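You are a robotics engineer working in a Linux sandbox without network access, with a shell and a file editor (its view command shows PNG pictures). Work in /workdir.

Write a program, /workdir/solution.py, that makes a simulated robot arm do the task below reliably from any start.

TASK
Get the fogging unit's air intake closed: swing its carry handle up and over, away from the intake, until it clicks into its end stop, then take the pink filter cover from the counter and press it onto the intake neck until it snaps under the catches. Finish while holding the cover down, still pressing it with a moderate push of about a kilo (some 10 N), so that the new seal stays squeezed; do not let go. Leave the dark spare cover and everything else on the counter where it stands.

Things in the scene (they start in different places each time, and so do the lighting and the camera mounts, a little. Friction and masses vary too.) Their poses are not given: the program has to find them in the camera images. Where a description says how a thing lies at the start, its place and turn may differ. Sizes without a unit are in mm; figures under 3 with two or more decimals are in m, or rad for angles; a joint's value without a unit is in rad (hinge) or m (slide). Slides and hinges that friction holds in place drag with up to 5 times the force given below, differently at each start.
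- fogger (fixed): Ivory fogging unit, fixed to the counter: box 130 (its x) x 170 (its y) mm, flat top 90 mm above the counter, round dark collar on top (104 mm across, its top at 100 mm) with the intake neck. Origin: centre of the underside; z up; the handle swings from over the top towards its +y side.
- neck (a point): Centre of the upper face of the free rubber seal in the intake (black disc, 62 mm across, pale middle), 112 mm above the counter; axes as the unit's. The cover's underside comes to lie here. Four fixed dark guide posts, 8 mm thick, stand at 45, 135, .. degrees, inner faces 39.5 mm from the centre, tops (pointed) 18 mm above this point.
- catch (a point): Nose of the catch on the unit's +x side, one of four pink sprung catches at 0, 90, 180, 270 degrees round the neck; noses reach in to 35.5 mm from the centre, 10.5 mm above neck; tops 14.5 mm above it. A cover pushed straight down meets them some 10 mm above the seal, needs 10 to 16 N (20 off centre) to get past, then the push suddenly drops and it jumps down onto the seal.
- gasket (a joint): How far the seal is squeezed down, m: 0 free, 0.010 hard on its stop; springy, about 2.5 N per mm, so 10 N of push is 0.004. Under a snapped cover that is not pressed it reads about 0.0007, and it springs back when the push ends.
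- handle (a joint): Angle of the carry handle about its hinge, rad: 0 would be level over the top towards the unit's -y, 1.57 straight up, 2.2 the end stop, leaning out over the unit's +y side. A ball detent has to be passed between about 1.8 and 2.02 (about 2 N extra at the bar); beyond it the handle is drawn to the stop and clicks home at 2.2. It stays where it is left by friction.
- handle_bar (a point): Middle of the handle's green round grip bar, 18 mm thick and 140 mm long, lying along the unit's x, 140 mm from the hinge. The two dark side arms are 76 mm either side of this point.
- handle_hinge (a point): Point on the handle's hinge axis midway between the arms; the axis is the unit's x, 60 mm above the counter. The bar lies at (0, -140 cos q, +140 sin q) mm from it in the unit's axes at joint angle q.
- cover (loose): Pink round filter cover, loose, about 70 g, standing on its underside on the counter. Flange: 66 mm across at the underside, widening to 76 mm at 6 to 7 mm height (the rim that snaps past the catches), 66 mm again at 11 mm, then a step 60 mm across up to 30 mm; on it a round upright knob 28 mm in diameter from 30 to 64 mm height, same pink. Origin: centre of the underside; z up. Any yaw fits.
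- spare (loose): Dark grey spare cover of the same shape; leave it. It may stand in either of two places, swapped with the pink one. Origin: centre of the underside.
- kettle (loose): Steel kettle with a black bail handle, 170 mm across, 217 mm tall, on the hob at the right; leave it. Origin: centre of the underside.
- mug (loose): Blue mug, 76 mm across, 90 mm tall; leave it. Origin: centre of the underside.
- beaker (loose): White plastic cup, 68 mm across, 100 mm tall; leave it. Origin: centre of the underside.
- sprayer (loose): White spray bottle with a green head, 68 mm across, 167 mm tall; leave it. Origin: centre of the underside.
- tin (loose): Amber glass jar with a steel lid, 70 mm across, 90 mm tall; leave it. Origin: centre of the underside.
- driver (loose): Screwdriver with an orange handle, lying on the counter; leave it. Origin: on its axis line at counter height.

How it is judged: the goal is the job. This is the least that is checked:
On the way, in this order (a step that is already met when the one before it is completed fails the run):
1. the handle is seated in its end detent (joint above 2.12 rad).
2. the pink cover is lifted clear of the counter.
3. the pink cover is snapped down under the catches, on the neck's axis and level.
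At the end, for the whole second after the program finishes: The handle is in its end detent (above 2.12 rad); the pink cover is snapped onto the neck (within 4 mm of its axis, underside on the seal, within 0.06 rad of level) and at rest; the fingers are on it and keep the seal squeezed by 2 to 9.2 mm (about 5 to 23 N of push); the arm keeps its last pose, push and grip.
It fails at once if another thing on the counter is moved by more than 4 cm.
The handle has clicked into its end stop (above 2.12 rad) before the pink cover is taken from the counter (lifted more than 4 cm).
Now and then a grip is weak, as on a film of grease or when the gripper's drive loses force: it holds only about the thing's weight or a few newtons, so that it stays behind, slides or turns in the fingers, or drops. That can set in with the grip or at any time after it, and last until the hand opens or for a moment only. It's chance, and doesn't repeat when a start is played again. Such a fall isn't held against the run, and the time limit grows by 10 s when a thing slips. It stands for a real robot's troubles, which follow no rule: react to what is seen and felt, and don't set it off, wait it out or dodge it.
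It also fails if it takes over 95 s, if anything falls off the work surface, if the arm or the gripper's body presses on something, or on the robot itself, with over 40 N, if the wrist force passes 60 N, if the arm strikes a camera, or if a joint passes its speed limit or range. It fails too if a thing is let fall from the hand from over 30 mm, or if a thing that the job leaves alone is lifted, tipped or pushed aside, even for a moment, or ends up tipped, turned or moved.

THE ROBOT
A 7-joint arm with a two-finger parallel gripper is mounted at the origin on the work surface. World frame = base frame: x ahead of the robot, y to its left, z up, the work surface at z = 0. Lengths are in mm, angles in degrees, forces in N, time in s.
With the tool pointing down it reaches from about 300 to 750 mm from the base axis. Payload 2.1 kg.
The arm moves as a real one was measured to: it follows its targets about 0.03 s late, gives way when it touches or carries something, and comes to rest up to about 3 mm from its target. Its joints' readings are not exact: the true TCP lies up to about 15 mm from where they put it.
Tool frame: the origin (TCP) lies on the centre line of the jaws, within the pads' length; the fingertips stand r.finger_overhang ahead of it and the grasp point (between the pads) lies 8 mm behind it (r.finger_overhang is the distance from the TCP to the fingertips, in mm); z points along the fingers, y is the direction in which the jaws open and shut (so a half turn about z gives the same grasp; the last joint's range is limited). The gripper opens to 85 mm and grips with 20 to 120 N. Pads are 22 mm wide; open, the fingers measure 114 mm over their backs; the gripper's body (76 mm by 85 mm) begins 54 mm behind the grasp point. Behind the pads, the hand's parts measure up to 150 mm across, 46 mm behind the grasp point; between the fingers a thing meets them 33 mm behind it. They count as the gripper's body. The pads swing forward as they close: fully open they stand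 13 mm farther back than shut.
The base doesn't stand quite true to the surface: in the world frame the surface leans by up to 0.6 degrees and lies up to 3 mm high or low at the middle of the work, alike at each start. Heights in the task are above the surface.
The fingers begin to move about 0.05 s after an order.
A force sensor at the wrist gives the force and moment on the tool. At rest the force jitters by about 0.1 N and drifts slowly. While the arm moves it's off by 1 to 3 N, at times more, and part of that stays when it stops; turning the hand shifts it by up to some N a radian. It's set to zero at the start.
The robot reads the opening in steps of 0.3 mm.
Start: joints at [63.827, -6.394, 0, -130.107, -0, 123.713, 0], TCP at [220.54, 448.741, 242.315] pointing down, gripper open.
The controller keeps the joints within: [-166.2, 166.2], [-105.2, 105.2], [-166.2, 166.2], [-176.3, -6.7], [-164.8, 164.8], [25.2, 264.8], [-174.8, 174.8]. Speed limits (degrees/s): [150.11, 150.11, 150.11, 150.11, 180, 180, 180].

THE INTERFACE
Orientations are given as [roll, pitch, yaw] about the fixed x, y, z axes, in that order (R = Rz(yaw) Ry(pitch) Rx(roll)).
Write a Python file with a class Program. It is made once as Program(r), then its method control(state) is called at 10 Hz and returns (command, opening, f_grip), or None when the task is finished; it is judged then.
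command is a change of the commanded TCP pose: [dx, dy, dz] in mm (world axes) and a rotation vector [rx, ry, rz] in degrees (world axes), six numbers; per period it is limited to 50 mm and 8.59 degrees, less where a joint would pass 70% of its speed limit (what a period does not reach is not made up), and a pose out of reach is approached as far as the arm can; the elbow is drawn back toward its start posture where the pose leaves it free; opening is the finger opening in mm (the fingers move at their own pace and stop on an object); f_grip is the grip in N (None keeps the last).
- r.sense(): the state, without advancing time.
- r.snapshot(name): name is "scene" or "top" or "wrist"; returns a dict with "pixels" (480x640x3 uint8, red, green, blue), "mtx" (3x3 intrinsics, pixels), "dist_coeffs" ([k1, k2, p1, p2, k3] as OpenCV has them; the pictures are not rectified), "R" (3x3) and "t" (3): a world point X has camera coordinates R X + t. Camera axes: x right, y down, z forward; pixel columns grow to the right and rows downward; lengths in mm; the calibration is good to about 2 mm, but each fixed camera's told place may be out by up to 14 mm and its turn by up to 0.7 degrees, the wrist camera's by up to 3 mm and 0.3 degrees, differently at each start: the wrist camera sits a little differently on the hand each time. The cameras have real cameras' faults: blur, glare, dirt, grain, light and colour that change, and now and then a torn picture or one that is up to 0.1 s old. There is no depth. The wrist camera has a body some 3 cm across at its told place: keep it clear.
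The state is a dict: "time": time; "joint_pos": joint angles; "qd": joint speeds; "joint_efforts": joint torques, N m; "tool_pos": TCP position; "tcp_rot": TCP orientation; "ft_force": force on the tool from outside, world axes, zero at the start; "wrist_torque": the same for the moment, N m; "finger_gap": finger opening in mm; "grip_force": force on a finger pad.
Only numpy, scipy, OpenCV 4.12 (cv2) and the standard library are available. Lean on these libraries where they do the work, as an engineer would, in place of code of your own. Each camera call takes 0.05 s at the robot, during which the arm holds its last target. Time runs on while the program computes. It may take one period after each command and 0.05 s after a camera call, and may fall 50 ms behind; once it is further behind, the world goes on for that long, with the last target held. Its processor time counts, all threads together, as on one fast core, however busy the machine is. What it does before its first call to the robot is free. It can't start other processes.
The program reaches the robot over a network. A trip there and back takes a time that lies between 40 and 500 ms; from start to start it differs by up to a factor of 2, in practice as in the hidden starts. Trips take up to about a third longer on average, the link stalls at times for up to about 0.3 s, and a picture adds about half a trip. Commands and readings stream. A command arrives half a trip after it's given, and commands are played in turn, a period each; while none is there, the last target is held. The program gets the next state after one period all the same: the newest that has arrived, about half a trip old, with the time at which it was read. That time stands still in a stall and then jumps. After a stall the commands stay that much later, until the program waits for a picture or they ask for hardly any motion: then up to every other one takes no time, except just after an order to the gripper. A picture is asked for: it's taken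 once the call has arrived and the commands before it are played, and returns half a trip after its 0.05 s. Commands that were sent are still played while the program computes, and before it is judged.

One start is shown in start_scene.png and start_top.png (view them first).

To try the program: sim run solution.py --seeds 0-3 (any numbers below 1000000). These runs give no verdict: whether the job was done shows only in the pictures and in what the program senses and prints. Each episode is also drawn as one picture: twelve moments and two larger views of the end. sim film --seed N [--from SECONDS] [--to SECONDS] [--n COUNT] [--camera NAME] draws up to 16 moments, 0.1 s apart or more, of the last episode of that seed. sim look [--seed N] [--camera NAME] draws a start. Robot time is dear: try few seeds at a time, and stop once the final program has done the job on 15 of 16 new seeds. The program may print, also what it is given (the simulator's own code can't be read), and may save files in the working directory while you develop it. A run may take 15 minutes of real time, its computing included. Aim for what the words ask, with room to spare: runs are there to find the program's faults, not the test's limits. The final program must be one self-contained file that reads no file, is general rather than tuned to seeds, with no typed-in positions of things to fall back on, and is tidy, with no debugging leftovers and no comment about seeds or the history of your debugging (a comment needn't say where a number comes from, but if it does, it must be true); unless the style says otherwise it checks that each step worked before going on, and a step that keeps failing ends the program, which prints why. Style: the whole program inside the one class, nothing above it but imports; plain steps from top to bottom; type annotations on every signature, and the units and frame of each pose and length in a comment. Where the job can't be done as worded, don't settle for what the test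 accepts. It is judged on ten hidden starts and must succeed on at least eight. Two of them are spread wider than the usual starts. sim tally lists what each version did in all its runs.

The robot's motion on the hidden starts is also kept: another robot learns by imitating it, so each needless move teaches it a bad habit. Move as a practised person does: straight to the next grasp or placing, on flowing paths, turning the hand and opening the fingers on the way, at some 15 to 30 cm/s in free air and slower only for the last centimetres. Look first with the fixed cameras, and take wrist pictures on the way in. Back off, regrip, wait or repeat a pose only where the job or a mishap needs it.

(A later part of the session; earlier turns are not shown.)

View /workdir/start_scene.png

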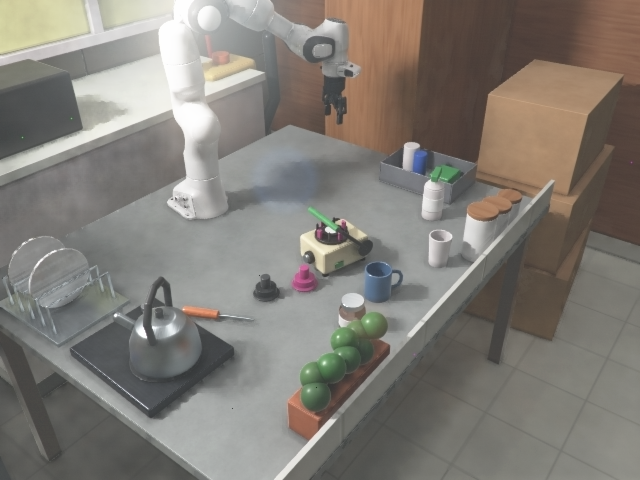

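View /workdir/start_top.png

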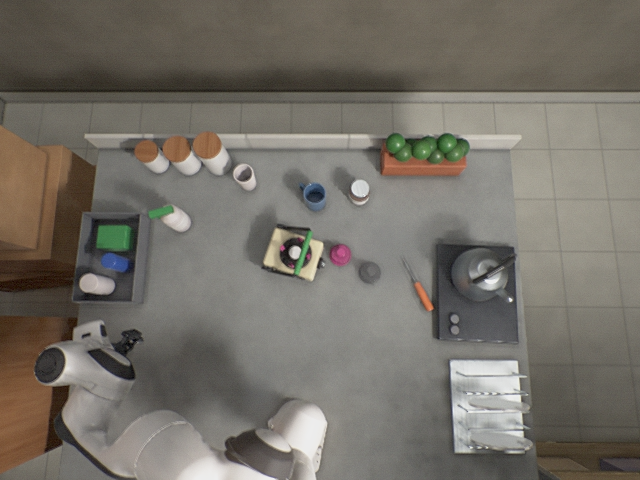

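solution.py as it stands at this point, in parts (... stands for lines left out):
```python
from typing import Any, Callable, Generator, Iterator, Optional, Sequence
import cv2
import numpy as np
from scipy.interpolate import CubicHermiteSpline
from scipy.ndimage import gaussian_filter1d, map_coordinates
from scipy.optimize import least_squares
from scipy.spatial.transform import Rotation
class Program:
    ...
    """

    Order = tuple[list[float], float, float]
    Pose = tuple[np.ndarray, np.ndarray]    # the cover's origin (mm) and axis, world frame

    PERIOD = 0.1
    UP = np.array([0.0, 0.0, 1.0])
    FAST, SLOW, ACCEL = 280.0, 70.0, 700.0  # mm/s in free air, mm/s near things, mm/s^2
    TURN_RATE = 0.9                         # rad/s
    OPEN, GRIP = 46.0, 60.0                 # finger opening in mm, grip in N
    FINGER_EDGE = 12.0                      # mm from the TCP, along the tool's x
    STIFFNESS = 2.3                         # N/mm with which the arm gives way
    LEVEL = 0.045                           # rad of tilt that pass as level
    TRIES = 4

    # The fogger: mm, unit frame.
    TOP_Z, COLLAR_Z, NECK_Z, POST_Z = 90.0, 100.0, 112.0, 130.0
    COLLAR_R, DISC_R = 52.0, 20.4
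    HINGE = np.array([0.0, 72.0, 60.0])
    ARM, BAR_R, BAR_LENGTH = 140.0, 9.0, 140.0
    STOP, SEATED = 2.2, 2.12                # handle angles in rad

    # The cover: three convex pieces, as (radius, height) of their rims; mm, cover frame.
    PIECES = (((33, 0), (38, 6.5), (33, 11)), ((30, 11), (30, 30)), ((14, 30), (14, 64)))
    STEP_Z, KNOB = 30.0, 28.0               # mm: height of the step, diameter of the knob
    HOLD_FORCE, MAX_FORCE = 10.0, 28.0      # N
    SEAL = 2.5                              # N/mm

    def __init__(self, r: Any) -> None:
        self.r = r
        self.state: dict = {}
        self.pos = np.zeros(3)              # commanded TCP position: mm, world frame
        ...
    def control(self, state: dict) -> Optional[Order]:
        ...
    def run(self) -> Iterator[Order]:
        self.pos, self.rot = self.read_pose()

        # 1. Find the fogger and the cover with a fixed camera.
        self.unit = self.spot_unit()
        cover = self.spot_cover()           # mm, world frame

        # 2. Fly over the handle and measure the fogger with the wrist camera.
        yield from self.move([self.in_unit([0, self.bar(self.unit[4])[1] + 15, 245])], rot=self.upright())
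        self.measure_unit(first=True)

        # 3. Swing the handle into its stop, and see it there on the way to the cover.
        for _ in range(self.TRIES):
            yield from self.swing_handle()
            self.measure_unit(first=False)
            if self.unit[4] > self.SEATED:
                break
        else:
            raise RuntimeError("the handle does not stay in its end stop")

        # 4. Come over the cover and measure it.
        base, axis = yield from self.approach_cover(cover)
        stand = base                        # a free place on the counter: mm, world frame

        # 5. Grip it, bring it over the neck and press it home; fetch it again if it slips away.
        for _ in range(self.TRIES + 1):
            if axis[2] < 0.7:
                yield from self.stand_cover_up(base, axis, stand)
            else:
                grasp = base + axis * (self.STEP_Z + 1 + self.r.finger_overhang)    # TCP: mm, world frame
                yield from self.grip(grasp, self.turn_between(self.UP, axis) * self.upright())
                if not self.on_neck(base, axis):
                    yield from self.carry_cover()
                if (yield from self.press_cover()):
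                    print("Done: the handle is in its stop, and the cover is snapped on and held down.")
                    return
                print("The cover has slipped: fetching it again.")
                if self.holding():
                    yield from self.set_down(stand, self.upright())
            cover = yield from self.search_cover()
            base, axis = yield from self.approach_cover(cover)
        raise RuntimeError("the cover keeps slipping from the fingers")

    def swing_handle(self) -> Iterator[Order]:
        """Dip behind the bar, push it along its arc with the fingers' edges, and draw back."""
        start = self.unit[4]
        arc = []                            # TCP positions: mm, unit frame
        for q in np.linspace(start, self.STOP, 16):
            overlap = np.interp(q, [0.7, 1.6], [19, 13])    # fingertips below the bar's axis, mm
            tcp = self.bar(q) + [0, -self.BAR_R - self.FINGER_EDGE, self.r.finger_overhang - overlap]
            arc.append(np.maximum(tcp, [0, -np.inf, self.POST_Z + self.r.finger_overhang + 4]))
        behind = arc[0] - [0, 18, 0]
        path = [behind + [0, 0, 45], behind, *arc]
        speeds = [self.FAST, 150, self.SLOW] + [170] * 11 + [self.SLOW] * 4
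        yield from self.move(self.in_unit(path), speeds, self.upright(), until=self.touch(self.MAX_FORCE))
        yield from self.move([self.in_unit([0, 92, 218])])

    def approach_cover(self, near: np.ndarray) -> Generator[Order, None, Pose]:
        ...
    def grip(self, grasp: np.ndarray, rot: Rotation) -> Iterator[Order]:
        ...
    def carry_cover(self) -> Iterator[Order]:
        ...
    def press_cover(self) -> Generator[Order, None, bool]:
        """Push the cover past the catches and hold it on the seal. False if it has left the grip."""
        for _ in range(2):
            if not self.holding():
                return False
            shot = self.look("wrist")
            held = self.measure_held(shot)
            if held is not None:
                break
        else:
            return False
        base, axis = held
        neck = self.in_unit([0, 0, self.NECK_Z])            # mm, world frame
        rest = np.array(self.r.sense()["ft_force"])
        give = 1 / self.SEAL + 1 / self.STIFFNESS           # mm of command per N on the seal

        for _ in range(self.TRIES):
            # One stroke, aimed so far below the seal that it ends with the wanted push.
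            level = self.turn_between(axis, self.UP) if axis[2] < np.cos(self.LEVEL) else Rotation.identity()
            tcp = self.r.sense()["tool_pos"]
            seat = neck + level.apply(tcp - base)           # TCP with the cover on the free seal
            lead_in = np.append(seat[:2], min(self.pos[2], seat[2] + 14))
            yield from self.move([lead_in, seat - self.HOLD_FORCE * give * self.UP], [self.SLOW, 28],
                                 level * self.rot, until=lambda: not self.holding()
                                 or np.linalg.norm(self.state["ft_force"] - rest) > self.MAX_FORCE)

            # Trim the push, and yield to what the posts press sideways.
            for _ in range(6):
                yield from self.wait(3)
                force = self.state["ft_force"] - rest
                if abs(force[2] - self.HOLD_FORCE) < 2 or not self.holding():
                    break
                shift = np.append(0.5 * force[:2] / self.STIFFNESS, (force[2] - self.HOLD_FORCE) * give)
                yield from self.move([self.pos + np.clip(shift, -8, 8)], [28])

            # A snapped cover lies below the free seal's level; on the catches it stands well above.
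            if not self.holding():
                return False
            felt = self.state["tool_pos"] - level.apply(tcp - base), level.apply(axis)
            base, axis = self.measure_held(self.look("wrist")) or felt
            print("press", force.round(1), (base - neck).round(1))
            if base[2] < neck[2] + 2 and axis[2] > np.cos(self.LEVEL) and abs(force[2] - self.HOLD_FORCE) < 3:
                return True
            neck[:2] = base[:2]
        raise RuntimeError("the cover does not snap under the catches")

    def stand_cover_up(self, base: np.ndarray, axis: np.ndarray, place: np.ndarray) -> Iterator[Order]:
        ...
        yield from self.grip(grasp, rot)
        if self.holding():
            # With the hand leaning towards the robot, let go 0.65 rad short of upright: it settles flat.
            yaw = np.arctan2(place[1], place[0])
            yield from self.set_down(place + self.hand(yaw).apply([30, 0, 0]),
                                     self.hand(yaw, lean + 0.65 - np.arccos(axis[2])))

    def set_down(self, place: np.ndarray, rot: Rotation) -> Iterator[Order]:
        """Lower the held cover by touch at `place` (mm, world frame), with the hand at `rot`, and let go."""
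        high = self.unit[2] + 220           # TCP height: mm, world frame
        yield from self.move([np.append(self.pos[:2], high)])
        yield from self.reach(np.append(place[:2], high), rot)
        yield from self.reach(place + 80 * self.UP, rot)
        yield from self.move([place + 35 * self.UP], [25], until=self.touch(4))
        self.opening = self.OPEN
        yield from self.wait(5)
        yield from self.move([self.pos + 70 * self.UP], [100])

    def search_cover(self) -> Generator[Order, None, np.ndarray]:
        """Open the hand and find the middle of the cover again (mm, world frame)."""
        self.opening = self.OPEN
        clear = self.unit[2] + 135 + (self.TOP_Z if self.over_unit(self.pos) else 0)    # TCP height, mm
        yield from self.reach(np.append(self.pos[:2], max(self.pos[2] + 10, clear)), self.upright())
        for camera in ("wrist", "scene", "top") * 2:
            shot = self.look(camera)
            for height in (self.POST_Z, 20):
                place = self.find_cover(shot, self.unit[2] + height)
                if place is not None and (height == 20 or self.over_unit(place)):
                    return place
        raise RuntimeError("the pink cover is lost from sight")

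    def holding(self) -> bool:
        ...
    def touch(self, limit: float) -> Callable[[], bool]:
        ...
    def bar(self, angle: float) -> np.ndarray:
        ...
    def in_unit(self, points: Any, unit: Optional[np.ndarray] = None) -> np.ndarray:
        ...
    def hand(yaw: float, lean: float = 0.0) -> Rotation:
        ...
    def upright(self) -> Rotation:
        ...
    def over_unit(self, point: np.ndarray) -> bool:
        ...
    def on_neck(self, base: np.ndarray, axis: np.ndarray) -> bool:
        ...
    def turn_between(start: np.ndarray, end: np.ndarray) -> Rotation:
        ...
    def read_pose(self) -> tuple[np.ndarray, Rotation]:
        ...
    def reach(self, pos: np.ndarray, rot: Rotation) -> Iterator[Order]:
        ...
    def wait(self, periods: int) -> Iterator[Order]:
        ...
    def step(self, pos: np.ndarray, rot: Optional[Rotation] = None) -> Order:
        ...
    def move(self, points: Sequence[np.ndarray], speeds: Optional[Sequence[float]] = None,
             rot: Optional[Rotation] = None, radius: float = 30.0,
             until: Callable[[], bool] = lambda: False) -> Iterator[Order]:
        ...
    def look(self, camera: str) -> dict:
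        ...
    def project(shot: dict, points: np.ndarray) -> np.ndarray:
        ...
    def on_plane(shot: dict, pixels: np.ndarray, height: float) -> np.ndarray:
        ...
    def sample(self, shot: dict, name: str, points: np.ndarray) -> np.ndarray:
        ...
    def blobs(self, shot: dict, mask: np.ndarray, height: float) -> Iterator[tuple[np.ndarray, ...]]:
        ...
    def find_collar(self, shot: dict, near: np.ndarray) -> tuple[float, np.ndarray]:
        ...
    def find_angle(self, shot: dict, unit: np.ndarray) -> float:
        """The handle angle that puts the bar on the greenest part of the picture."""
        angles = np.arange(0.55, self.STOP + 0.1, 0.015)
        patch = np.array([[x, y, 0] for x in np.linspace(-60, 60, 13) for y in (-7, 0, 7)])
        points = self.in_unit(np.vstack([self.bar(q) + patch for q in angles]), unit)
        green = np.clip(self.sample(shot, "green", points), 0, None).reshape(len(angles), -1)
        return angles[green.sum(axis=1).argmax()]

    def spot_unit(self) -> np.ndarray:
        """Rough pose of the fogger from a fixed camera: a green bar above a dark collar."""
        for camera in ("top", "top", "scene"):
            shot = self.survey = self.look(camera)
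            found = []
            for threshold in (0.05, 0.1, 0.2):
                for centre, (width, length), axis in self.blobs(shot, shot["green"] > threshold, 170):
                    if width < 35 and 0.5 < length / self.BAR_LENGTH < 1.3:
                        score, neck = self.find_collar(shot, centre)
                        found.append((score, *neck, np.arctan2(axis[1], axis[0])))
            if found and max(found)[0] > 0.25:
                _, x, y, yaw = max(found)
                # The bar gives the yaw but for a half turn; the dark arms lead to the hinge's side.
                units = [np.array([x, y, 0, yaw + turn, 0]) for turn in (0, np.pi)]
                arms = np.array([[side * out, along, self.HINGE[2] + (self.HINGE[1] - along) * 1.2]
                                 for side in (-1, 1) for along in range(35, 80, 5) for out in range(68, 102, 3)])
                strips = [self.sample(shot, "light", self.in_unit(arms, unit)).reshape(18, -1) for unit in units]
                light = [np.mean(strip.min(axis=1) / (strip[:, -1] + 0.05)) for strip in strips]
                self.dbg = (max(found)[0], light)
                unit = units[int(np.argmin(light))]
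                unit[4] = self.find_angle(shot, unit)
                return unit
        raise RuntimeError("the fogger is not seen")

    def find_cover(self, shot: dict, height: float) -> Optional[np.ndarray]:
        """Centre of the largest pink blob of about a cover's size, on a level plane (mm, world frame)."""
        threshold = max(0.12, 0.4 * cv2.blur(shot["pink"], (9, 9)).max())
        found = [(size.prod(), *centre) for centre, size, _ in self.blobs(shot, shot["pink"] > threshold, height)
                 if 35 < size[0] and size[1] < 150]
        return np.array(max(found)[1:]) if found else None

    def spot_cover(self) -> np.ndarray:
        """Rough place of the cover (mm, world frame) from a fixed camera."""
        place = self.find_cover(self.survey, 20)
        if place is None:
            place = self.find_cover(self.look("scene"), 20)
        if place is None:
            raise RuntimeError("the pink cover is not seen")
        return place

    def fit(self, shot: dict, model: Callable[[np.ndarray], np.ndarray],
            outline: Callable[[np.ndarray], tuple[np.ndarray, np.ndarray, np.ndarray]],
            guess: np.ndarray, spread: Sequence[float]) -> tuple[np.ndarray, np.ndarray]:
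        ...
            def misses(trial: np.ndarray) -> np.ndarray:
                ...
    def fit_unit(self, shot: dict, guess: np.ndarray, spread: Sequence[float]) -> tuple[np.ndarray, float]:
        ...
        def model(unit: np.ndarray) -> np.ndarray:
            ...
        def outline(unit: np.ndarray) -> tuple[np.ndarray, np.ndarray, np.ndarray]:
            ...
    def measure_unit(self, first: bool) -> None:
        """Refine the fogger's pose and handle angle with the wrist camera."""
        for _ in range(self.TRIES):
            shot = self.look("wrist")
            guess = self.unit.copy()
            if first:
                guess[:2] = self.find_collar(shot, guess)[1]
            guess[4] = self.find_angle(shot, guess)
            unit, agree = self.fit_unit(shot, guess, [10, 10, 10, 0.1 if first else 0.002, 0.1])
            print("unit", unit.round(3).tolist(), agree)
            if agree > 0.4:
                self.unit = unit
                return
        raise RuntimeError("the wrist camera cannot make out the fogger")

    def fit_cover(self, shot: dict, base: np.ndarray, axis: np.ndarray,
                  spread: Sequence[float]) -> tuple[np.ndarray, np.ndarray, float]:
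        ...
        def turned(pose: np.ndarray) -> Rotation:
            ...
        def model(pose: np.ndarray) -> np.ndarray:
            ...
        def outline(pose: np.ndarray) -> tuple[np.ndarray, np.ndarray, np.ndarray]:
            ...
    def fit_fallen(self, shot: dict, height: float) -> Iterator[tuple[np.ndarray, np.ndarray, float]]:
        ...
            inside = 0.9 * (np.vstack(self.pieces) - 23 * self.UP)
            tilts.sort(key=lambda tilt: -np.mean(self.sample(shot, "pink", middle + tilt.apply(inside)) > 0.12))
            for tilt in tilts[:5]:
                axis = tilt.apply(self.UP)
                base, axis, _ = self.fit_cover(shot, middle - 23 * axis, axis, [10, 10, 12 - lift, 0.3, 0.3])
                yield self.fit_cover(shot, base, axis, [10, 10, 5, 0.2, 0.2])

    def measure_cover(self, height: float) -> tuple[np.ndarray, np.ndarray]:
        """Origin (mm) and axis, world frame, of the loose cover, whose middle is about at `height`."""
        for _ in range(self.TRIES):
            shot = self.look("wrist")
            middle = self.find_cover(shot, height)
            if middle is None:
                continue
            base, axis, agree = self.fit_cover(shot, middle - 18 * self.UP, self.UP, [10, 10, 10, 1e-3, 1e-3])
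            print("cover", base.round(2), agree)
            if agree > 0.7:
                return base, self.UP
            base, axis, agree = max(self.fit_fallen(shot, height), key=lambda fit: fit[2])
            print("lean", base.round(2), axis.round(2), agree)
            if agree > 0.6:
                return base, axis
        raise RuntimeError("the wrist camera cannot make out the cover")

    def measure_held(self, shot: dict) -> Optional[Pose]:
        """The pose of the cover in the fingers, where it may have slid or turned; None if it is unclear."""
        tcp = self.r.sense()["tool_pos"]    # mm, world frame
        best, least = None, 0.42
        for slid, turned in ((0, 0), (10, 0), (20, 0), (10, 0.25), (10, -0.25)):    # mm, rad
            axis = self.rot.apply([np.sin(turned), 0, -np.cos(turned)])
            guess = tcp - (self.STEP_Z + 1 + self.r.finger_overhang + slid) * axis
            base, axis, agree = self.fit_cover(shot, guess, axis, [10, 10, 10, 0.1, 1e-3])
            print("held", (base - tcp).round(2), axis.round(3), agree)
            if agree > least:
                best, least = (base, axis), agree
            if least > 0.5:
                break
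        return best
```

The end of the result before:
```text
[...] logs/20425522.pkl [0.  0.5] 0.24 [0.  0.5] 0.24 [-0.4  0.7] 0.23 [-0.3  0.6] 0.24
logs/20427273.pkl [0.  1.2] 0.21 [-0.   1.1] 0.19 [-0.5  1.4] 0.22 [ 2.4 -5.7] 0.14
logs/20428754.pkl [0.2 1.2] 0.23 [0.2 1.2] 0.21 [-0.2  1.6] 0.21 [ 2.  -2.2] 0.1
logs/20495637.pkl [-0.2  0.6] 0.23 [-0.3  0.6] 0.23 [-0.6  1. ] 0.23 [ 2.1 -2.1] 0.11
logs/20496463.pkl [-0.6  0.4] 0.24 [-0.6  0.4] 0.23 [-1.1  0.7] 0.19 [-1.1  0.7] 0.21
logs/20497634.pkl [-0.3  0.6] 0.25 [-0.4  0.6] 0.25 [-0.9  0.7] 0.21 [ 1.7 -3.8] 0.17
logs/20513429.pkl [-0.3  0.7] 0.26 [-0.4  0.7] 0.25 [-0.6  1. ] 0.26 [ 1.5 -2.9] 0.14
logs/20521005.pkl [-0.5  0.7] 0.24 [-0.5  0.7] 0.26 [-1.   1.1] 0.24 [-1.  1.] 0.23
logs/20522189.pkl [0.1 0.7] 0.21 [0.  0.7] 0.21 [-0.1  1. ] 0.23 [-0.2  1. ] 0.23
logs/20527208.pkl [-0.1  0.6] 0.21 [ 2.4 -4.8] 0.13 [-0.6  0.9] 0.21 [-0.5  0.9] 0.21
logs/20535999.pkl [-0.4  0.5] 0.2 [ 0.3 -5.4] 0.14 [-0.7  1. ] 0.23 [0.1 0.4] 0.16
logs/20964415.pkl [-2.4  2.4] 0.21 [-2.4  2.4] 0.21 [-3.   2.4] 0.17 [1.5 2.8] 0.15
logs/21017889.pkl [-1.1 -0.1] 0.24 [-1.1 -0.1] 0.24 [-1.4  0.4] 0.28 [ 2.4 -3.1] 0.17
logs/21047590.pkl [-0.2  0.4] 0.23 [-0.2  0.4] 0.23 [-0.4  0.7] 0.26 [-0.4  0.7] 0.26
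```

```bash
cd /workdir; python3 - <<'E'
import re
s=open('solution.py').read()
def between(a,b,new):
    global s
    i=s.index(a);j=s.index(b,i) if b else len(s)
    s=s[:i]+new+s[j:]
def rep(a,b):
    global s
    assert a in s,a
    s=s.replace(a,b)
rep('''        self.unit = self.spot_unit()
        cover = self.spot_cover()           # mm, world frame
''','''        self.unit, cover = self.survey()    # cover: its middle, mm, world frame
''')
between("    def spot_unit","    def find_cover",'''    def find_unit(self, shot: dict) -> Optional[np.ndarray]:
        """Rough pose of the fogger (as self.unit): a green bar above a dark collar."""
        found = []
        for threshold in (0.05, 0.1, 0.2):
            for centre, (width, length), axis in self.blobs(shot, shot["green"] > threshold, 170):
                if width < 35 and 0.5 < length / self.BAR_LENGTH < 1.3:
                    score, neck = self.find_collar(shot, centre)
                    found.append((score, *neck, np.arctan2(axis[1], axis[0])))
        if not found or max(found)[0] < 0.25:
            return None
        _, x, y, yaw = max(found)

        # The bar gives the yaw but for a half turn; the dark side arms lead to the hinge's side.
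        strips = np.array([[side * out, along, self.HINGE[2] + 1.2 * (self.HINGE[1] - along)]
                           for side in (-1, 1) for along in range(35, 80, 5)
                           for out in range(68, 102, 3)])   # across the arms: mm, unit frame

        def arm_brightness(unit: np.ndarray) -> float:
            light = self.sample(shot, "light", self.in_unit(strips, unit)).reshape(18, -1)
            return np.mean(light.min(axis=1) / (light[:, -1] + 0.05))

        unit = min((np.array([x, y, 0, yaw + turn, 0]) for turn in (0, np.pi)), key=arm_brightness)
        unit[4] = self.find_angle(shot, unit)
        return unit

''')
between("    def spot_cover","    def fit(",'''    def survey(self) -> tuple[np.ndarray, np.ndarray]:
        """Rough pose of the fogger and middle of the cover (mm, world frame) from the fixed cameras."""
        unit = cover = None
        for camera in ("top", "top", "scene", "scene"):
            shot = self.look(camera)
            unit = self.find_unit(shot) if unit is None else unit
            cover = self.find_cover(shot, self.MIDDLE_Z) if cover is None else cover
            if unit is not None and cover is not None:
                return unit, cover
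        raise RuntimeError(f"the {'fogger' if unit is None else 'pink cover'} is not seen")

''')
between("    def measure_cover","    def measure_held",'''    def measure_cover(self, height: float) -> Pose:
        """The pose of the loose cover, whose middle is about at `height` (mm, world frame)."""
        for attempt in range(self.TRIES):
            shot = self.look("wrist")
            middle = self.find_cover(shot, height)
            if middle is None:
                continue
            base, axis, agree = self.fit_cover(shot, middle - self.MIDDLE_Z * self.UP, self.UP,
                                               [10, 10, 10, 1e-3, 1e-3])
            if agree < 0.7 and attempt > 0:
                fallen = max(self.fit_fallen(shot, height), key=lambda fit: fit[2])
                if fallen[2] > agree + 0.1:
                    base, axis, agree = fallen
            if agree > (0.7 if attempt == 0 else 0.55):
                return base, axis
        raise RuntimeError("the wrist camera cannot make out the cover")

''')
rep("    HOLD_FORCE,","    MIDDLE_Z = 20.0                         # mm: height of the middle of its outline\n    HOLD_FORCE,")
rep("(self.POST_Z, 20)","(self.POST_Z, self.MIDDLE_Z)");rep("height == 20","height == self.MIDDLE_Z")
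s=re.sub(r' *print\("(unit|held|press)".*\n','',s)
rep("        yield from self.move([self.in_unit([0, 92, 218])])","        yield from self.move([self.in_unit(self.NECK_VIEW)])")
rep("    STOP, SEATED","    NECK_VIEW = np.array([0.0, 92.0, 218.0])    # TCP from where the neck and the stopped bar are seen\n    STOP, SEATED")
rep('''                yield from self.stand_cover_up(base, axis, stand)
            else:''','''                yield from self.stand_cover_up(base, axis, stand)
                cover = yield from self.search_cover()
                yield from self.measure_neck_again()
            else:''')
rep("            cover = yield from self.search_cover()\n            base","                cover = yield from self.search_cover()\n            base")
rep('''    def set_down''','''    def measure_neck_again(self) -> Iterator[Order]:
        """Large turns of the hand move the elbow, and with it the error of the joints' readings."""
        view = self.in_unit(self.NECK_VIEW)                 # TCP: mm, world frame
        yield from self.move([np.append(self.pos[:2], view[2])])
        yield from self.reach(view, self.upright())
        self.measure_unit(first=False)

    def set_down''')
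rep('''            if first:
                guess[:2] = self.find_collar(shot, guess)[1]
''','''            guess[:2] = self.find_collar(shot, guess)[1]
''')
rep('''        for _ in range(self.TRIES):
            # One stroke, aimed so far below the seal that it ends with the wanted push.''','''        for attempt in range(self.TRIES):
            # One stroke, aimed so far below the seal that it ends with the wanted push; deeper if it failed.''')
rep('''            yield from self.move([lead_in, seat - self.HOLD_FORCE * give * self.UP], [self.SLOW, 28],
                                 level * self.rot, until=lambda: not self.holding()
                                 or np.linalg.norm(self.state["ft_force"] - rest) > self.MAX_FORCE)
''','''            aim = seat - (self.HOLD_FORCE * give + 2 * attempt) * self.UP
            yield from self.move([lead_in, aim], [self.SLOW, self.CREEP], level * self.rot,
                                 until=lambda: not self.holding()
                                 or np.linalg.norm(self.state["ft_force"] - rest) > self.MAX_FORCE)
''')
rep("-8, 8)], [28])","-8, 8)], [self.CREEP])");rep("[25], until","[self.CREEP], until")
rep("    FAST, SLOW, ACCEL = 280.0, 70.0, 700.0  # mm/s in free air, mm/s near things, mm/s^2\n","    FAST, SLOW, CREEP = 280.0, 70.0, 28.0   # mm/s: in free air, near things, in contact\n    ACCEL = 700.0                           # mm/s^2\n")
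rep("(force[2] - self.HOLD_FORCE) * give)","0.7 * (force[2] - self.HOLD_FORCE) * give)")
open('solution.py','w').write(s)
E
cat solution.py; awk 'length>112' solution.py
```

```text
from typing import Any, Callable, Generator, Iterator, Optional, Sequence

import cv2
import numpy as np
from scipy.interpolate import CubicHermiteSpline
from scipy.ndimage import gaussian_filter1d, map_coordinates
from scipy.optimize import least_squares
from scipy.spatial.transform import Rotation


class Program:
    """Swings the fogger's handle into its stop, then presses the pink cover onto the intake.

    Lengths are in mm, angles in rad, forces in N and times in s.
    World frame: the robot's base frame, as its joints tell it.
    Unit frame: the fogger's axes, with the origin on the counter below the neck.
    Cover frame: origin at the centre of the underside, z along the knob.
    """

    Order = tuple[list[float], float, float]
    Pose = tuple[np.ndarray, np.ndarray]    # the cover's origin (mm) and axis, world frame

    PERIOD = 0.1
    UP = np.array([0.0, 0.0, 1.0])
    FAST, SLOW, CREEP = 280.0, 70.0, 28.0   # mm/s: in free air, near things, in contact
    ACCEL = 700.0                           # mm/s^2
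    TURN_RATE = 0.9                         # rad/s
    OPEN, GRIP = 46.0, 60.0                 # finger opening in mm, grip in N
    FINGER_EDGE = 12.0                      # mm from the TCP, along the tool's x
    STIFFNESS = 2.3                         # N/mm with which the arm gives way
    LEVEL = 0.045                           # rad of tilt that pass as level
    TRIES = 4

    # The fogger: mm, unit frame.
    TOP_Z, COLLAR_Z, NECK_Z, POST_Z = 90.0, 100.0, 112.0, 130.0
    COLLAR_R, DISC_R = 52.0, 20.4
    HINGE = np.array([0.0, 72.0, 60.0])
    ARM, BAR_R, BAR_LENGTH = 140.0, 9.0, 140.0
    NECK_VIEW = np.array([0.0, 92.0, 218.0])    # TCP from where the neck and the stopped bar are seen
    STOP, SEATED = 2.2, 2.12                # handle angles in rad

    # The cover: three convex pieces, as (radius, height) of their rims; mm, cover frame.
    PIECES = (((33, 0), (38, 6.5), (33, 11)), ((30, 11), (30, 30)), ((14, 30), (14, 64)))
    STEP_Z, KNOB = 30.0, 28.0               # mm: height of the step, diameter of the knob
    MIDDLE_Z = 20.0                         # mm: height of the middle of its outline
    HOLD_FORCE, MAX_FORCE = 10.0, 28.0      # N
    SEAL = 2.5                              # N/mm

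    def __init__(self, r: Any) -> None:
        self.r = r
        self.state: dict = {}
        self.pos = np.zeros(3)              # commanded TCP position: mm, world frame
        self.rot = Rotation.identity()      # commanded TCP orientation: world frame
        self.opening = self.OPEN            # commanded finger opening: mm
        self.unit = np.zeros(5)             # fogger: x, y, z (mm, world frame), yaw, handle angle
        turns = np.linspace(0, 2 * np.pi, 72, endpoint=False)
        self.pieces = [np.array([[r * np.cos(a), r * np.sin(a), z] for r, z in rims for a in turns])
                       for rims in self.PIECES]                 # rim points: mm, cover frame
        self.job = self.run()

    def control(self, state: dict) -> Optional[Order]:
        self.state = state
        try:
            return next(self.job, None)
        except RuntimeError as error:
            print(f"Stopped: {error}")
            return None

    # ------------------------------------------------------------------ the job

    def run(self) -> Iterator[Order]:
        self.pos, self.rot = self.read_pose()

        # 1. Find the fogger and the cover with a fixed camera.
        self.unit, cover = self.survey()    # cover: its middle, mm, world frame

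        # 2. Fly over the handle and measure the fogger with the wrist camera.
        yield from self.move([self.in_unit([0, self.bar(self.unit[4])[1] + 15, 245])], rot=self.upright())
        self.measure_unit(first=True)

        # 3. Swing the handle into its stop, and see it there on the way to the cover.
        for _ in range(self.TRIES):
            yield from self.swing_handle()
            self.measure_unit(first=False)
            if self.unit[4] > self.SEATED:
                break
        else:
            raise RuntimeError("the handle does not stay in its end stop")

        # 4. Come over the cover and measure it.
        base, axis = yield from self.approach_cover(cover)
        stand = base                        # a free place on the counter: mm, world frame

        # 5. Grip it, bring it over the neck and press it home; fetch it again if it slips away.
        for _ in range(self.TRIES + 1):
            if axis[2] < 0.7:
                yield from self.stand_cover_up(base, axis, stand)
                cover = yield from self.search_cover()
                yield from self.measure_neck_again()
            else:
                grasp = base + axis * (self.STEP_Z + 1 + self.r.finger_overhang)    # TCP: mm, world frame
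                yield from self.grip(grasp, self.turn_between(self.UP, axis) * self.upright())
                if not self.on_neck(base, axis):
                    yield from self.carry_cover()
                if (yield from self.press_cover()):
                    print("Done: the handle is in its stop, and the cover is snapped on and held down.")
                    return
                print("The cover has slipped: fetching it again.")
                if self.holding():
                    yield from self.set_down(stand, self.upright())
                cover = yield from self.search_cover()
            base, axis = yield from self.approach_cover(cover)
        raise RuntimeError("the cover keeps slipping from the fingers")

    def swing_handle(self) -> Iterator[Order]:
        """Dip behind the bar, push it along its arc with the fingers' edges, and draw back."""
        start = self.unit[4]
        arc = []                            # TCP positions: mm, unit frame
        for q in np.linspace(start, self.STOP, 16):
            overlap = np.interp(q, [0.7, 1.6], [19, 13])    # fingertips below the bar's axis, mm
            tcp = self.bar(q) + [0, -self.BAR_R - self.FINGER_EDGE, self.r.finger_overhang - overlap]
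            arc.append(np.maximum(tcp, [0, -np.inf, self.POST_Z + self.r.finger_overhang + 4]))
        behind = arc[0] - [0, 18, 0]
        path = [behind + [0, 0, 45], behind, *arc]
        speeds = [self.FAST, 150, self.SLOW] + [170] * 11 + [self.SLOW] * 4
        yield from self.move(self.in_unit(path), speeds, self.upright(), until=self.touch(self.MAX_FORCE))
        yield from self.move([self.in_unit(self.NECK_VIEW)])

    def approach_cover(self, near: np.ndarray) -> Generator[Order, None, Pose]:
        """Come over the cover, whose middle is about at `near` (mm, world frame), and measure its pose."""
        view = near + 115 * self.UP         # TCP: mm, world frame
        if np.linalg.norm(view - self.pos) > 30:
            if view[2] > self.pos[2]:
                corner = np.append(self.pos[:2], view[2])
            else:
                corner = np.append(view[:2], max(view[2], self.pos[2] - 20))
            yield from self.move([corner, view], rot=self.upright(), radius=90)
        return self.measure_cover(near[2])

    def grip(self, grasp: np.ndarray, rot: Rotation) -> Iterator[Order]:
        """Move in along the fingers to a TCP pose (mm, world frame) and close them."""
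        back = rot.apply(-self.UP)
        yield from self.move([grasp + 45 * back, grasp + 15 * back, grasp], [self.FAST, 150, self.SLOW], rot,
                             until=self.touch(12))
        self.opening = 0.0
        for _ in range(15):
            yield self.step(self.pos)
            if self.state["finger_gap"] < self.KNOB + 1:
                break

    def carry_cover(self) -> Iterator[Order]:
        """Lift the cover and bring it over the guide posts; stop as soon as it is lost."""
        hover = self.in_unit([0, 0, self.POST_Z + 22 + self.STEP_Z + self.r.finger_overhang])
        lifted = np.append(self.pos[:2], max(hover[2], self.pos[2] + 20))   # TCP: mm, world frame
        snagged = self.touch(self.MAX_FORCE)
        yield from self.move([lifted, hover], rot=self.upright(), radius=55,
                             until=lambda: not self.holding() or snagged())
        if snagged():
            raise RuntimeError("the cover is caught on something")

    def press_cover(self) -> Generator[Order, None, bool]:
        """Push the cover past the catches and hold it on the seal. False if it has left the grip."""
        for _ in range(2):
            if not self.holding():
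                return False
            shot = self.look("wrist")
            held = self.measure_held(shot)
            if held is not None:
                break
        else:
            return False
        base, axis = held
        neck = self.in_unit([0, 0, self.NECK_Z])            # mm, world frame
        rest = np.array(self.r.sense()["ft_force"])
        give = 1 / self.SEAL + 1 / self.STIFFNESS           # mm of command per N on the seal

        for attempt in range(self.TRIES):
            # One stroke, aimed so far below the seal that it ends with the wanted push; deeper if it failed.
            level = self.turn_between(axis, self.UP) if axis[2] < np.cos(self.LEVEL) else Rotation.identity()
            tcp = self.r.sense()["tool_pos"]
            seat = neck + level.apply(tcp - base)           # TCP with the cover on the free seal
            lead_in = np.append(seat[:2], min(self.pos[2], seat[2] + 14))
            aim = seat - (self.HOLD_FORCE * give + 2 * attempt) * self.UP
            yield from self.move([lead_in, aim], [self.SLOW, self.CREEP], level * self.rot,
                                 until=lambda: not self.holding()
                                 or np.linalg.norm(self.state["ft_force"] - rest) > self.MAX_FORCE)

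            # Trim the push, and yield to what the posts press sideways.
            for _ in range(6):
                yield from self.wait(3)
                force = self.state["ft_force"] - rest
                if abs(force[2] - self.HOLD_FORCE) < 2 or not self.holding():
                    break
                shift = np.append(0.5 * force[:2] / self.STIFFNESS, 0.7 * (force[2] - self.HOLD_FORCE) * give)
                yield from self.move([self.pos + np.clip(shift, -8, 8)], [self.CREEP])

            # A snapped cover lies below the free seal's level; on the catches it stands well above.
            if not self.holding():
                return False
            felt = self.state["tool_pos"] - level.apply(tcp - base), level.apply(axis)
            base, axis = self.measure_held(self.look("wrist")) or felt
            if base[2] < neck[2] + 2 and axis[2] > np.cos(self.LEVEL) and abs(force[2] - self.HOLD_FORCE) < 3:
                return True
            neck[:2] = base[:2]
        raise RuntimeError("the cover does not snap under the catches")

    def stand_cover_up(self, base: np.ndarray, axis: np.ndarray, place: np.ndarray) -> Iterator[Order]:
        """Take a cover that lies on its side by the knob and tip it upright at `place` (mm, world frame)."""
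        print("The cover lies on its side: standing it up.")
        bearing = np.arctan2(base[1], base[0])
        heading = np.angle((axis[0] + 1j * axis[1]) * np.exp(-1j * bearing))
        yaw = bearing + np.clip(heading, -2.85, 2.85)       # within the last joint's range
        lean = 0.42                         # of the hand over the knob's end, rad
        rot = self.hand(yaw, lean)
        grasp = base + 50 * axis - 3 * rot.apply(-self.UP)  # TCP: mm, world frame
        yield from self.move([self.pos + 40 * self.UP], rot=self.hand((self.rot.as_euler("xyz")[2] + yaw) / 2))
        yield from self.reach(grasp + 130 * rot.apply(-self.UP), rot)
        yield from self.grip(grasp, rot)
        if self.holding():
            # With the hand leaning towards the robot, let go 0.65 rad short of upright: it settles flat.
            yaw = np.arctan2(place[1], place[0])
            yield from self.set_down(place + self.hand(yaw).apply([30, 0, 0]),
                                     self.hand(yaw, lean + 0.65 - np.arccos(axis[2])))

    def measure_neck_again(self) -> Iterator[Order]:
        """Large turns of the hand move the elbow, and with it the error of the joints' readings."""
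        view = self.in_unit(self.NECK_VIEW)                 # TCP: mm, world frame
        yield from self.move([np.append(self.pos[:2], view[2])])
        yield from self.reach(view, self.upright())
        self.measure_unit(first=False)

    def set_down(self, place: np.ndarray, rot: Rotation) -> Iterator[Order]:
        """Lower the held cover by touch at `place` (mm, world frame), with the hand at `rot`, and let go."""
        high = self.unit[2] + 220           # TCP height: mm, world frame
        yield from self.move([np.append(self.pos[:2], high)])
        yield from self.reach(np.append(place[:2], high), rot)
        yield from self.reach(place + 80 * self.UP, rot)
        yield from self.move([place + 35 * self.UP], [self.CREEP], until=self.touch(4))
        self.opening = self.OPEN
        yield from self.wait(5)
        yield from self.move([self.pos + 70 * self.UP], [100])

    def search_cover(self) -> Generator[Order, None, np.ndarray]:
        """Open the hand and find the middle of the cover again (mm, world frame)."""
        self.opening = self.OPEN
        clear = self.unit[2] + 135 + (self.TOP_Z if self.over_unit(self.pos) else 0)    # TCP height, mm
        yield from self.reach(np.append(self.pos[:2], max(self.pos[2] + 10, clear)), self.upright())
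        for camera in ("wrist", "scene", "top") * 2:
            shot = self.look(camera)
            for height in (self.POST_Z, self.MIDDLE_Z):
                place = self.find_cover(shot, self.unit[2] + height)
                if place is not None and (height == self.MIDDLE_Z or self.over_unit(place)):
                    return place
        raise RuntimeError("the pink cover is lost from sight")

    def holding(self) -> bool:
        return abs(self.state["finger_gap"] - self.KNOB) < 5

    def touch(self, limit: float) -> Callable[[], bool]:
        """A test for whether the wrist force has changed by more than `limit` (N) from now on."""
        rest = np.array(self.state["ft_force"])
        return lambda: np.linalg.norm(self.state["ft_force"] - rest) > limit

    # ------------------------------------------------------------------ geometry and motion

    def bar(self, angle: float) -> np.ndarray:
        """Middle of the grip bar (mm, unit frame) at a handle angle."""
        return self.HINGE + self.ARM * np.array([0, -np.cos(angle), np.sin(angle)])

    def in_unit(self, points: Any, unit: Optional[np.ndarray] = None) -> np.ndarray:
        """Points from the unit frame into the world frame, mm."""
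        unit = self.unit if unit is None else unit
        return Rotation.from_rotvec(unit[3] * self.UP).apply(points) + unit[:3]

    @staticmethod
    def hand(yaw: float, lean: float = 0.0) -> Rotation:
        """Tool pointing down with its x at `yaw`, the wrist leaning that way by `lean` (world frame)."""
< truncated lines 278-371 >
...ot(camera))
        image = cv2.GaussianBlur(shot["pixels"].astype(np.float32), (0, 0), 1.1)
        sample = image[::8, ::8].reshape(-1, 3) + 1
        level = sample.mean(axis=1)
        grey = np.median((sample / level[:, None])[level >= np.median(level)], axis=0)
        red, green, blue = cv2.split(image / (grey * np.percentile(level, 85)).astype(np.float32))
        shot["light"] = (red + green + blue) / 3
        shot["green"] = np.minimum(green - red, 2 * (green - blue)) / (shot["light"] + 0.15)
        shot["pink"] = np.minimum(red - green, 3 * (blue - green)) / (shot["light"] + 0.15)
        shot["eye"] = -shot["R"].T @ shot["t"]              # mm, world frame
        return shot

    @staticmethod
    def project(shot: dict, points: np.ndarray) -> np.ndarray:
        """Pixels of points (mm, world frame)."""
        return cv2.projectPoints(points @ shot["R"].T + shot["t"], np.zeros(3), np.zeros(3),
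                                 shot["mtx"], shot["dist_coeffs"])[0][:, 0]

    @staticmethod
    def on_plane(shot: dict, pixels: np.ndarray, height: float) -> np.ndarray:
        """Where the rays of pixels meet a level plane (mm, world frame)."""
        rays = cv2.undistortPoints(pixels.astype(float)[:, None], shot["mtx"], shot["dist_coeffs"])[:, 0]
        rays = np.column_stack([rays, np.ones(len(rays))]) @ shot["R"]
        return shot["eye"] + rays * (height - shot["eye"][2]) / rays[:, 2:]

    def sample(self, shot: dict, name: str, points: np.ndarray) -> np.ndarray:
        """A map's values at points (mm, world frame)."""
        return map_coordinates(shot[name], self.project(shot, points).T[::-1], order=1)

    def blobs(self, shot: dict, mask: np.ndarray, height: float) -> Iterator[tuple[np.ndarray, ...]]:
        """Centre, (width, length) and long axis of each blob, laid on a level plane (mm, world frame)."""
        _, labels, stats, _ = cv2.connectedComponentsWithStats(mask.astype(np.uint8))
        for label in 1 + np.flatnonzero(stats[1:, cv2.CC_STAT_AREA] > 60):
            x, y, w, h = stats[label, :4]
            pixels = np.argwhere(labels[y:y + h, x:x + w] == label)[:, ::-1] + [x, y]
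            points = self.on_plane(shot, pixels, height)
            spread, axes = np.linalg.eigh(np.cov(points[:, :2].T))
            yield points.mean(axis=0), np.sqrt(12 * np.abs(spread)), axes[:, 1]

    def find_collar(self, shot: dict, near: np.ndarray) -> tuple[float, np.ndarray]:
        """Match score and x, y of the dark ring with the pale middle, near a point (mm, world frame)."""
        grid = np.stack(np.meshgrid(*[np.arange(-150, 151, 3.0)] * 2), axis=-1)
        places = (grid + near[:2]).reshape(-1, 2)
        points = np.column_stack([places, np.full(len(places), self.COLLAR_Z + 4)])
        light = self.sample(shot, "light", points).reshape(grid.shape[:2])
        radius = np.linalg.norm(grid[29:-29, 29:-29], axis=-1)
        ring = np.where((radius > self.DISC_R) & (radius < self.COLLAR_R), -1, 1) * (radius < 65)
        scores = cv2.matchTemplate(light, ring.astype(np.float32), cv2.TM_CCOEFF_NORMED)
        _, score, _, (column, row) = cv2.minMaxLoc(scores)
        return score, near[:2] + grid[row + len(ring) // 2, column + len(ring) // 2]

    def find_angle(self, shot: dict, unit: np.ndarray) -> float:
        """The handle angle that puts the bar on the greenest part of the picture."""
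        angles = np.arange(0.55, self.STOP + 0.1, 0.015)
        patch = np.array([[x, y, 0] for x in np.linspace(-60, 60, 13) for y in (-7, 0, 7)])
        points = self.in_unit(np.vstack([self.bar(q) + patch for q in angles]), unit)
        green = np.clip(self.sample(shot, "green", points), 0, None).reshape(len(angles), -1)
        return angles[green.sum(axis=1).argmax()]

    def find_unit(self, shot: dict) -> Optional[np.ndarray]:
        """Rough pose of the fogger (as self.unit): a green bar above a dark collar."""
        found = []
        for threshold in (0.05, 0.1, 0.2):
            for centre, (width, length), axis in self.blobs(shot, shot["green"] > threshold, 170):
                if width < 35 and 0.5 < length / self.BAR_LENGTH < 1.3:
                    score, neck = self.find_collar(shot, centre)
                    found.append((score, *neck, np.arctan2(axis[1], axis[0])))
        if not found or max(found)[0] < 0.25:
            return None
        _, x, y, yaw = max(found)

        # The bar gives the yaw but for a half turn; the dark side arms lead to the hinge's side.
        strips = np.array([[side * out, along, self.HINGE[2] + 1.2 * (self.HINGE[1] - along)]
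                           for side in (-1, 1) for along in range(35, 80, 5)
                           for out in range(68, 102, 3)])   # across the arms: mm, unit frame

        def arm_brightness(unit: np.ndarray) -> float:
            light = self.sample(shot, "light", self.in_unit(strips, unit)).reshape(18, -1)
            return np.mean(light.min(axis=1) / (light[:, -1] + 0.05))

        unit = min((np.array([x, y, 0, yaw + turn, 0]) for turn in (0, np.pi)), key=arm_brightness)
        unit[4] = self.find_angle(shot, unit)
        return unit

    def find_cover(self, shot: dict, height: float) -> Optional[np.ndarray]:
        """Centre of the largest pink blob of about a cover's size, on a level plane (mm, world frame)."""
        threshold = max(0.12, 0.4 * cv2.blur(shot["pink"], (9, 9)).max())
        found = [(size.prod(), *centre) for centre, size, _ in self.blobs(shot, shot["pink"] > threshold, height)
                 if 35 < size[0] and size[1] < 150]
        return np.array(max(found)[1:]) if found else None

    def survey(self) -> tuple[np.ndarray, np.ndarray]:
        """Rough pose of the fogger and middle of the cover (mm, world frame) from the fixed cameras."""
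        unit = cover = None
        for camera in ("top", "top", "scene", "scene"):
            shot = self.look(camera)
            unit = self.find_unit(shot) if unit is None else unit
            cover = self.find_cover(shot, self.MIDDLE_Z) if cover is None else cover
            if unit is not None and cover is not None:
                return unit, cover
        raise RuntimeError(f"the {'fogger' if unit is None else 'pink cover'} is not seen")

    def fit(self, shot: dict, model: Callable[[np.ndarray], np.ndarray],
            outline: Callable[[np.ndarray], tuple[np.ndarray, np.ndarray, np.ndarray]],
            guess: np.ndarray, spread: Sequence[float]) -> tuple[np.ndarray, np.ndarray]:
        """Fit a model to the picture's edges, starting from `guess`, which is good to about `spread`.

        model(pose) gives points (mm, world frame). outline(pose) says which of them lie on edges,
        in which map, and in which picture direction that map falls.
        Returns the pose and the share of the edge points that agree with it.
        """
        pose = guess
        for reach in (12, 7, 4, 3):         # pixels
            chosen, maps, normals = outline(pose)
            normals = normals / (np.linalg.norm(normals, axis=1, keepdims=True) + 1e-9)
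            pixels = self.project(shot, model(pose)[chosen])
            offsets = np.arange(-reach, reach + 0.1, 0.25)
            lines = pixels[:, None] + offsets[:, None] * normals[:, None]
            values = np.zeros(lines.shape[:2])
            for name in set(maps):
                values[maps == name] = map_coordinates(shot[name], lines[maps == name].T[::-1],
                                                       order=1, mode="nearest").T
            falls = -gaussian_filter1d(values, 3, axis=1, order=1, mode="nearest") * 4
            best = falls.argmax(axis=1)
            edges = pixels + offsets[best, None] * normals
            found = (falls.max(axis=1) > 0.012) & (np.abs(offsets[best]) < reach - 1)

            def misses(trial: np.ndarray) -> np.ndarray:
                across = ((self.project(shot, model(trial)[chosen]) - edges) * normals).sum(axis=1)
                return np.append(across[found], (trial - guess) / spread)

            result = least_squares(misses, pose, loss="cauchy", f_scale=reach / 5, x_scale="jac",
                                   max_nfev=6)
            pose = result.x
        return pose, (np.abs(result.fun[:-len(pose)]) < 1.0).sum() / len(edges)

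    def fit_unit(self, shot: dict, guess: np.ndarray, spread: Sequence[float]) -> tuple[np.ndarray, float]:
        """Fit the collar's rim, the seal's pale middle and the bar's two sides."""
        turns = np.linspace(0, 2 * np.pi, 60, endpoint=False)
        ring = np.column_stack([np.cos(turns), np.sin(turns), 0 * turns])
        eye = Rotation.from_rotvec(-guess[3] * self.UP).apply(shot["eye"] - guess[:3])  # mm, unit frame
        collar = ring * self.COLLAR_R
        collar[:, 2] = np.where(ring @ eye > self.COLLAR_R, self.TOP_Z, self.COLLAR_Z)
        disc = ring * self.DISC_R + self.NECK_Z * self.UP
        across = np.cross(eye - self.bar(guess[4]), [1, 0, 0])
        sides = np.repeat([across, -across], 20, axis=0) / np.linalg.norm(across)
        bar = sides * self.BAR_R + np.outer(np.tile(np.linspace(-62, 62, 20), 2), [1, 0, 0])
        maps = np.array(["light"] * 120 + ["green"] * 40)

        def model(unit: np.ndarray) -> np.ndarray:
            return self.in_unit(np.vstack([collar, disc, bar + self.bar(unit[4])]), unit)

        def outline(unit: np.ndarray) -> tuple[np.ndarray, np.ndarray, np.ndarray]:
            points = model(unit)
            falling = self.in_unit(np.vstack([-ring, ring, sides]), unit) - unit[:3]
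            normals = self.project(shot, points + falling) - self.project(shot, points)
            return np.arange(len(points)), maps, normals

        return self.fit(shot, model, outline, guess, spread)

    def measure_unit(self, first: bool) -> None:
        """Refine the fogger's pose and handle angle with the wrist camera."""
        for _ in range(self.TRIES):
            shot = self.look("wrist")
            guess = self.unit.copy()
            guess[:2] = self.find_collar(shot, guess)[1]
            guess[4] = self.find_angle(shot, guess)
            unit, agree = self.fit_unit(shot, guess, [10, 10, 10, 0.1 if first else 0.002, 0.1])
            if agree > 0.4:
                self.unit = unit
                return
        raise RuntimeError("the wrist camera cannot make out the fogger")

    def fit_cover(self, shot: dict, base: np.ndarray, axis: np.ndarray,
                  spread: Sequence[float]) -> tuple[np.ndarray, np.ndarray, float]:
        """Fit the cover's silhouette, starting from its origin (mm) and axis in the world frame.

        `spread` is for the origin's x, y, z and for the tilts about the unit's x and y.
        """
        tilt = self.turn_between(self.UP, axis) * Rotation.from_rotvec(self.unit[3] * self.UP)
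        body = np.vstack(self.pieces)
        starts = np.cumsum([0] + [len(piece) for piece in self.pieces])

        def turned(pose: np.ndarray) -> Rotation:
            return tilt * Rotation.from_rotvec([pose[3], pose[4], 0])

        def model(pose: np.ndarray) -> np.ndarray:
            return turned(pose).apply(body) + pose[:3]

        def outline(pose: np.ndarray) -> tuple[np.ndarray, np.ndarray, np.ndarray]:
            pixels = self.project(shot, model(pose)).astype(np.float32)
            hulls = [a + cv2.convexHull(pixels[a:b], returnPoints=False)[:, 0]
                     for a, b in zip(starts, starts[1:])]
            chosen, normals = [], []
            for hull in hulls:
                for i, along in zip(hull, pixels[np.roll(hull, -1)] - pixels[np.roll(hull, 1)]):
                    if all(other is hull or cv2.pointPolygonTest(pixels[other], pixels[i].tolist(), False) < 0
                           for other in hulls):
                        chosen.append(i)
                        normals.append([along[1], -along[0]])
            return np.array(chosen), np.array(["pink"] * len(chosen)), np.array(normals)

        pose, agree = self.fit(shot, model, outline, np.append(base, [0, 0]), spread)
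        return pose[:3], turned(pose).apply(self.UP), agree

    def fit_fallen(self, shot: dict, height: float) -> Iterator[tuple[np.ndarray, np.ndarray, float]]:
        """Fits for a cover that leans on something or lies on its side, about at `height` (mm)."""
        for lean, headings, lift in ((0.3, 5, 0), (2.0, 36, 10)):   # rad; count; mm that its middle rises
            middle = self.find_cover(shot, height + lift)
            if middle is None:
                continue
            tilts = [Rotation.from_euler("yz", [lean, turn]) for turn in np.arange(headings) * 2 * np.pi / headings]
            inside = 0.9 * (np.vstack(self.pieces) - 23 * self.UP)
            tilts.sort(key=lambda tilt: -np.mean(self.sample(shot, "pink", middle + tilt.apply(inside)) > 0.12))
            for tilt in tilts[:5]:
                axis = tilt.apply(self.UP)
                base, axis, _ = self.fit_cover(shot, middle - 23 * axis, axis, [10, 10, 12 - lift, 0.3, 0.3])
                yield self.fit_cover(shot, base, axis, [10, 10, 5, 0.2, 0.2])

    def measure_cover(self, height: float) -> Pose:
        """The pose of the loose cover, whose middle is about at `height` (mm, world frame)."""
        for attempt in range(self.TRIES):
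            shot = self.look("wrist")
            middle = self.find_cover(shot, height)
            if middle is None:
                continue
            base, axis, agree = self.fit_cover(shot, middle - self.MIDDLE_Z * self.UP, self.UP,
                                               [10, 10, 10, 1e-3, 1e-3])
            if agree < 0.7 and attempt > 0:
                fallen = max(self.fit_fallen(shot, height), key=lambda fit: fit[2])
                if fallen[2] > agree + 0.1:
                    base, axis, agree = fallen
            if agree > (0.7 if attempt == 0 else 0.55):
                return base, axis
        raise RuntimeError("the wrist camera cannot make out the cover")

    def measure_held(self, shot: dict) -> Optional[Pose]:
        """The pose of the cover in the fingers, where it may have slid or turned; None if it is unclear."""
        tcp = self.r.sense()["tool_pos"]    # mm, world frame
        best, least = None, 0.42
        for slid, turned in ((0, 0), (10, 0), (20, 0), (10, 0.25), (10, -0.25)):    # mm, rad
            axis = self.rot.apply([np.sin(turned), 0, -np.cos(turned)])
            guess = tcp - (self.STEP_Z + 1 + self.r.finger_overhang + slid) * axis
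            base, axis, agree = self.fit_cover(shot, guess, axis, [10, 10, 10, 0.1, 1e-3])
            if agree > least:
                best, least = (base, axis), agree
            if least > 0.5:
                break
        return best
        found = [(size.prod(), *centre) for centre, size, _ in self.blobs(shot, shot["pink"] > threshold, height)
            tilts = [Rotation.from_euler("yz", [lean, turn]) for turn in np.arange(headings) * 2 * np.pi / headings]
```

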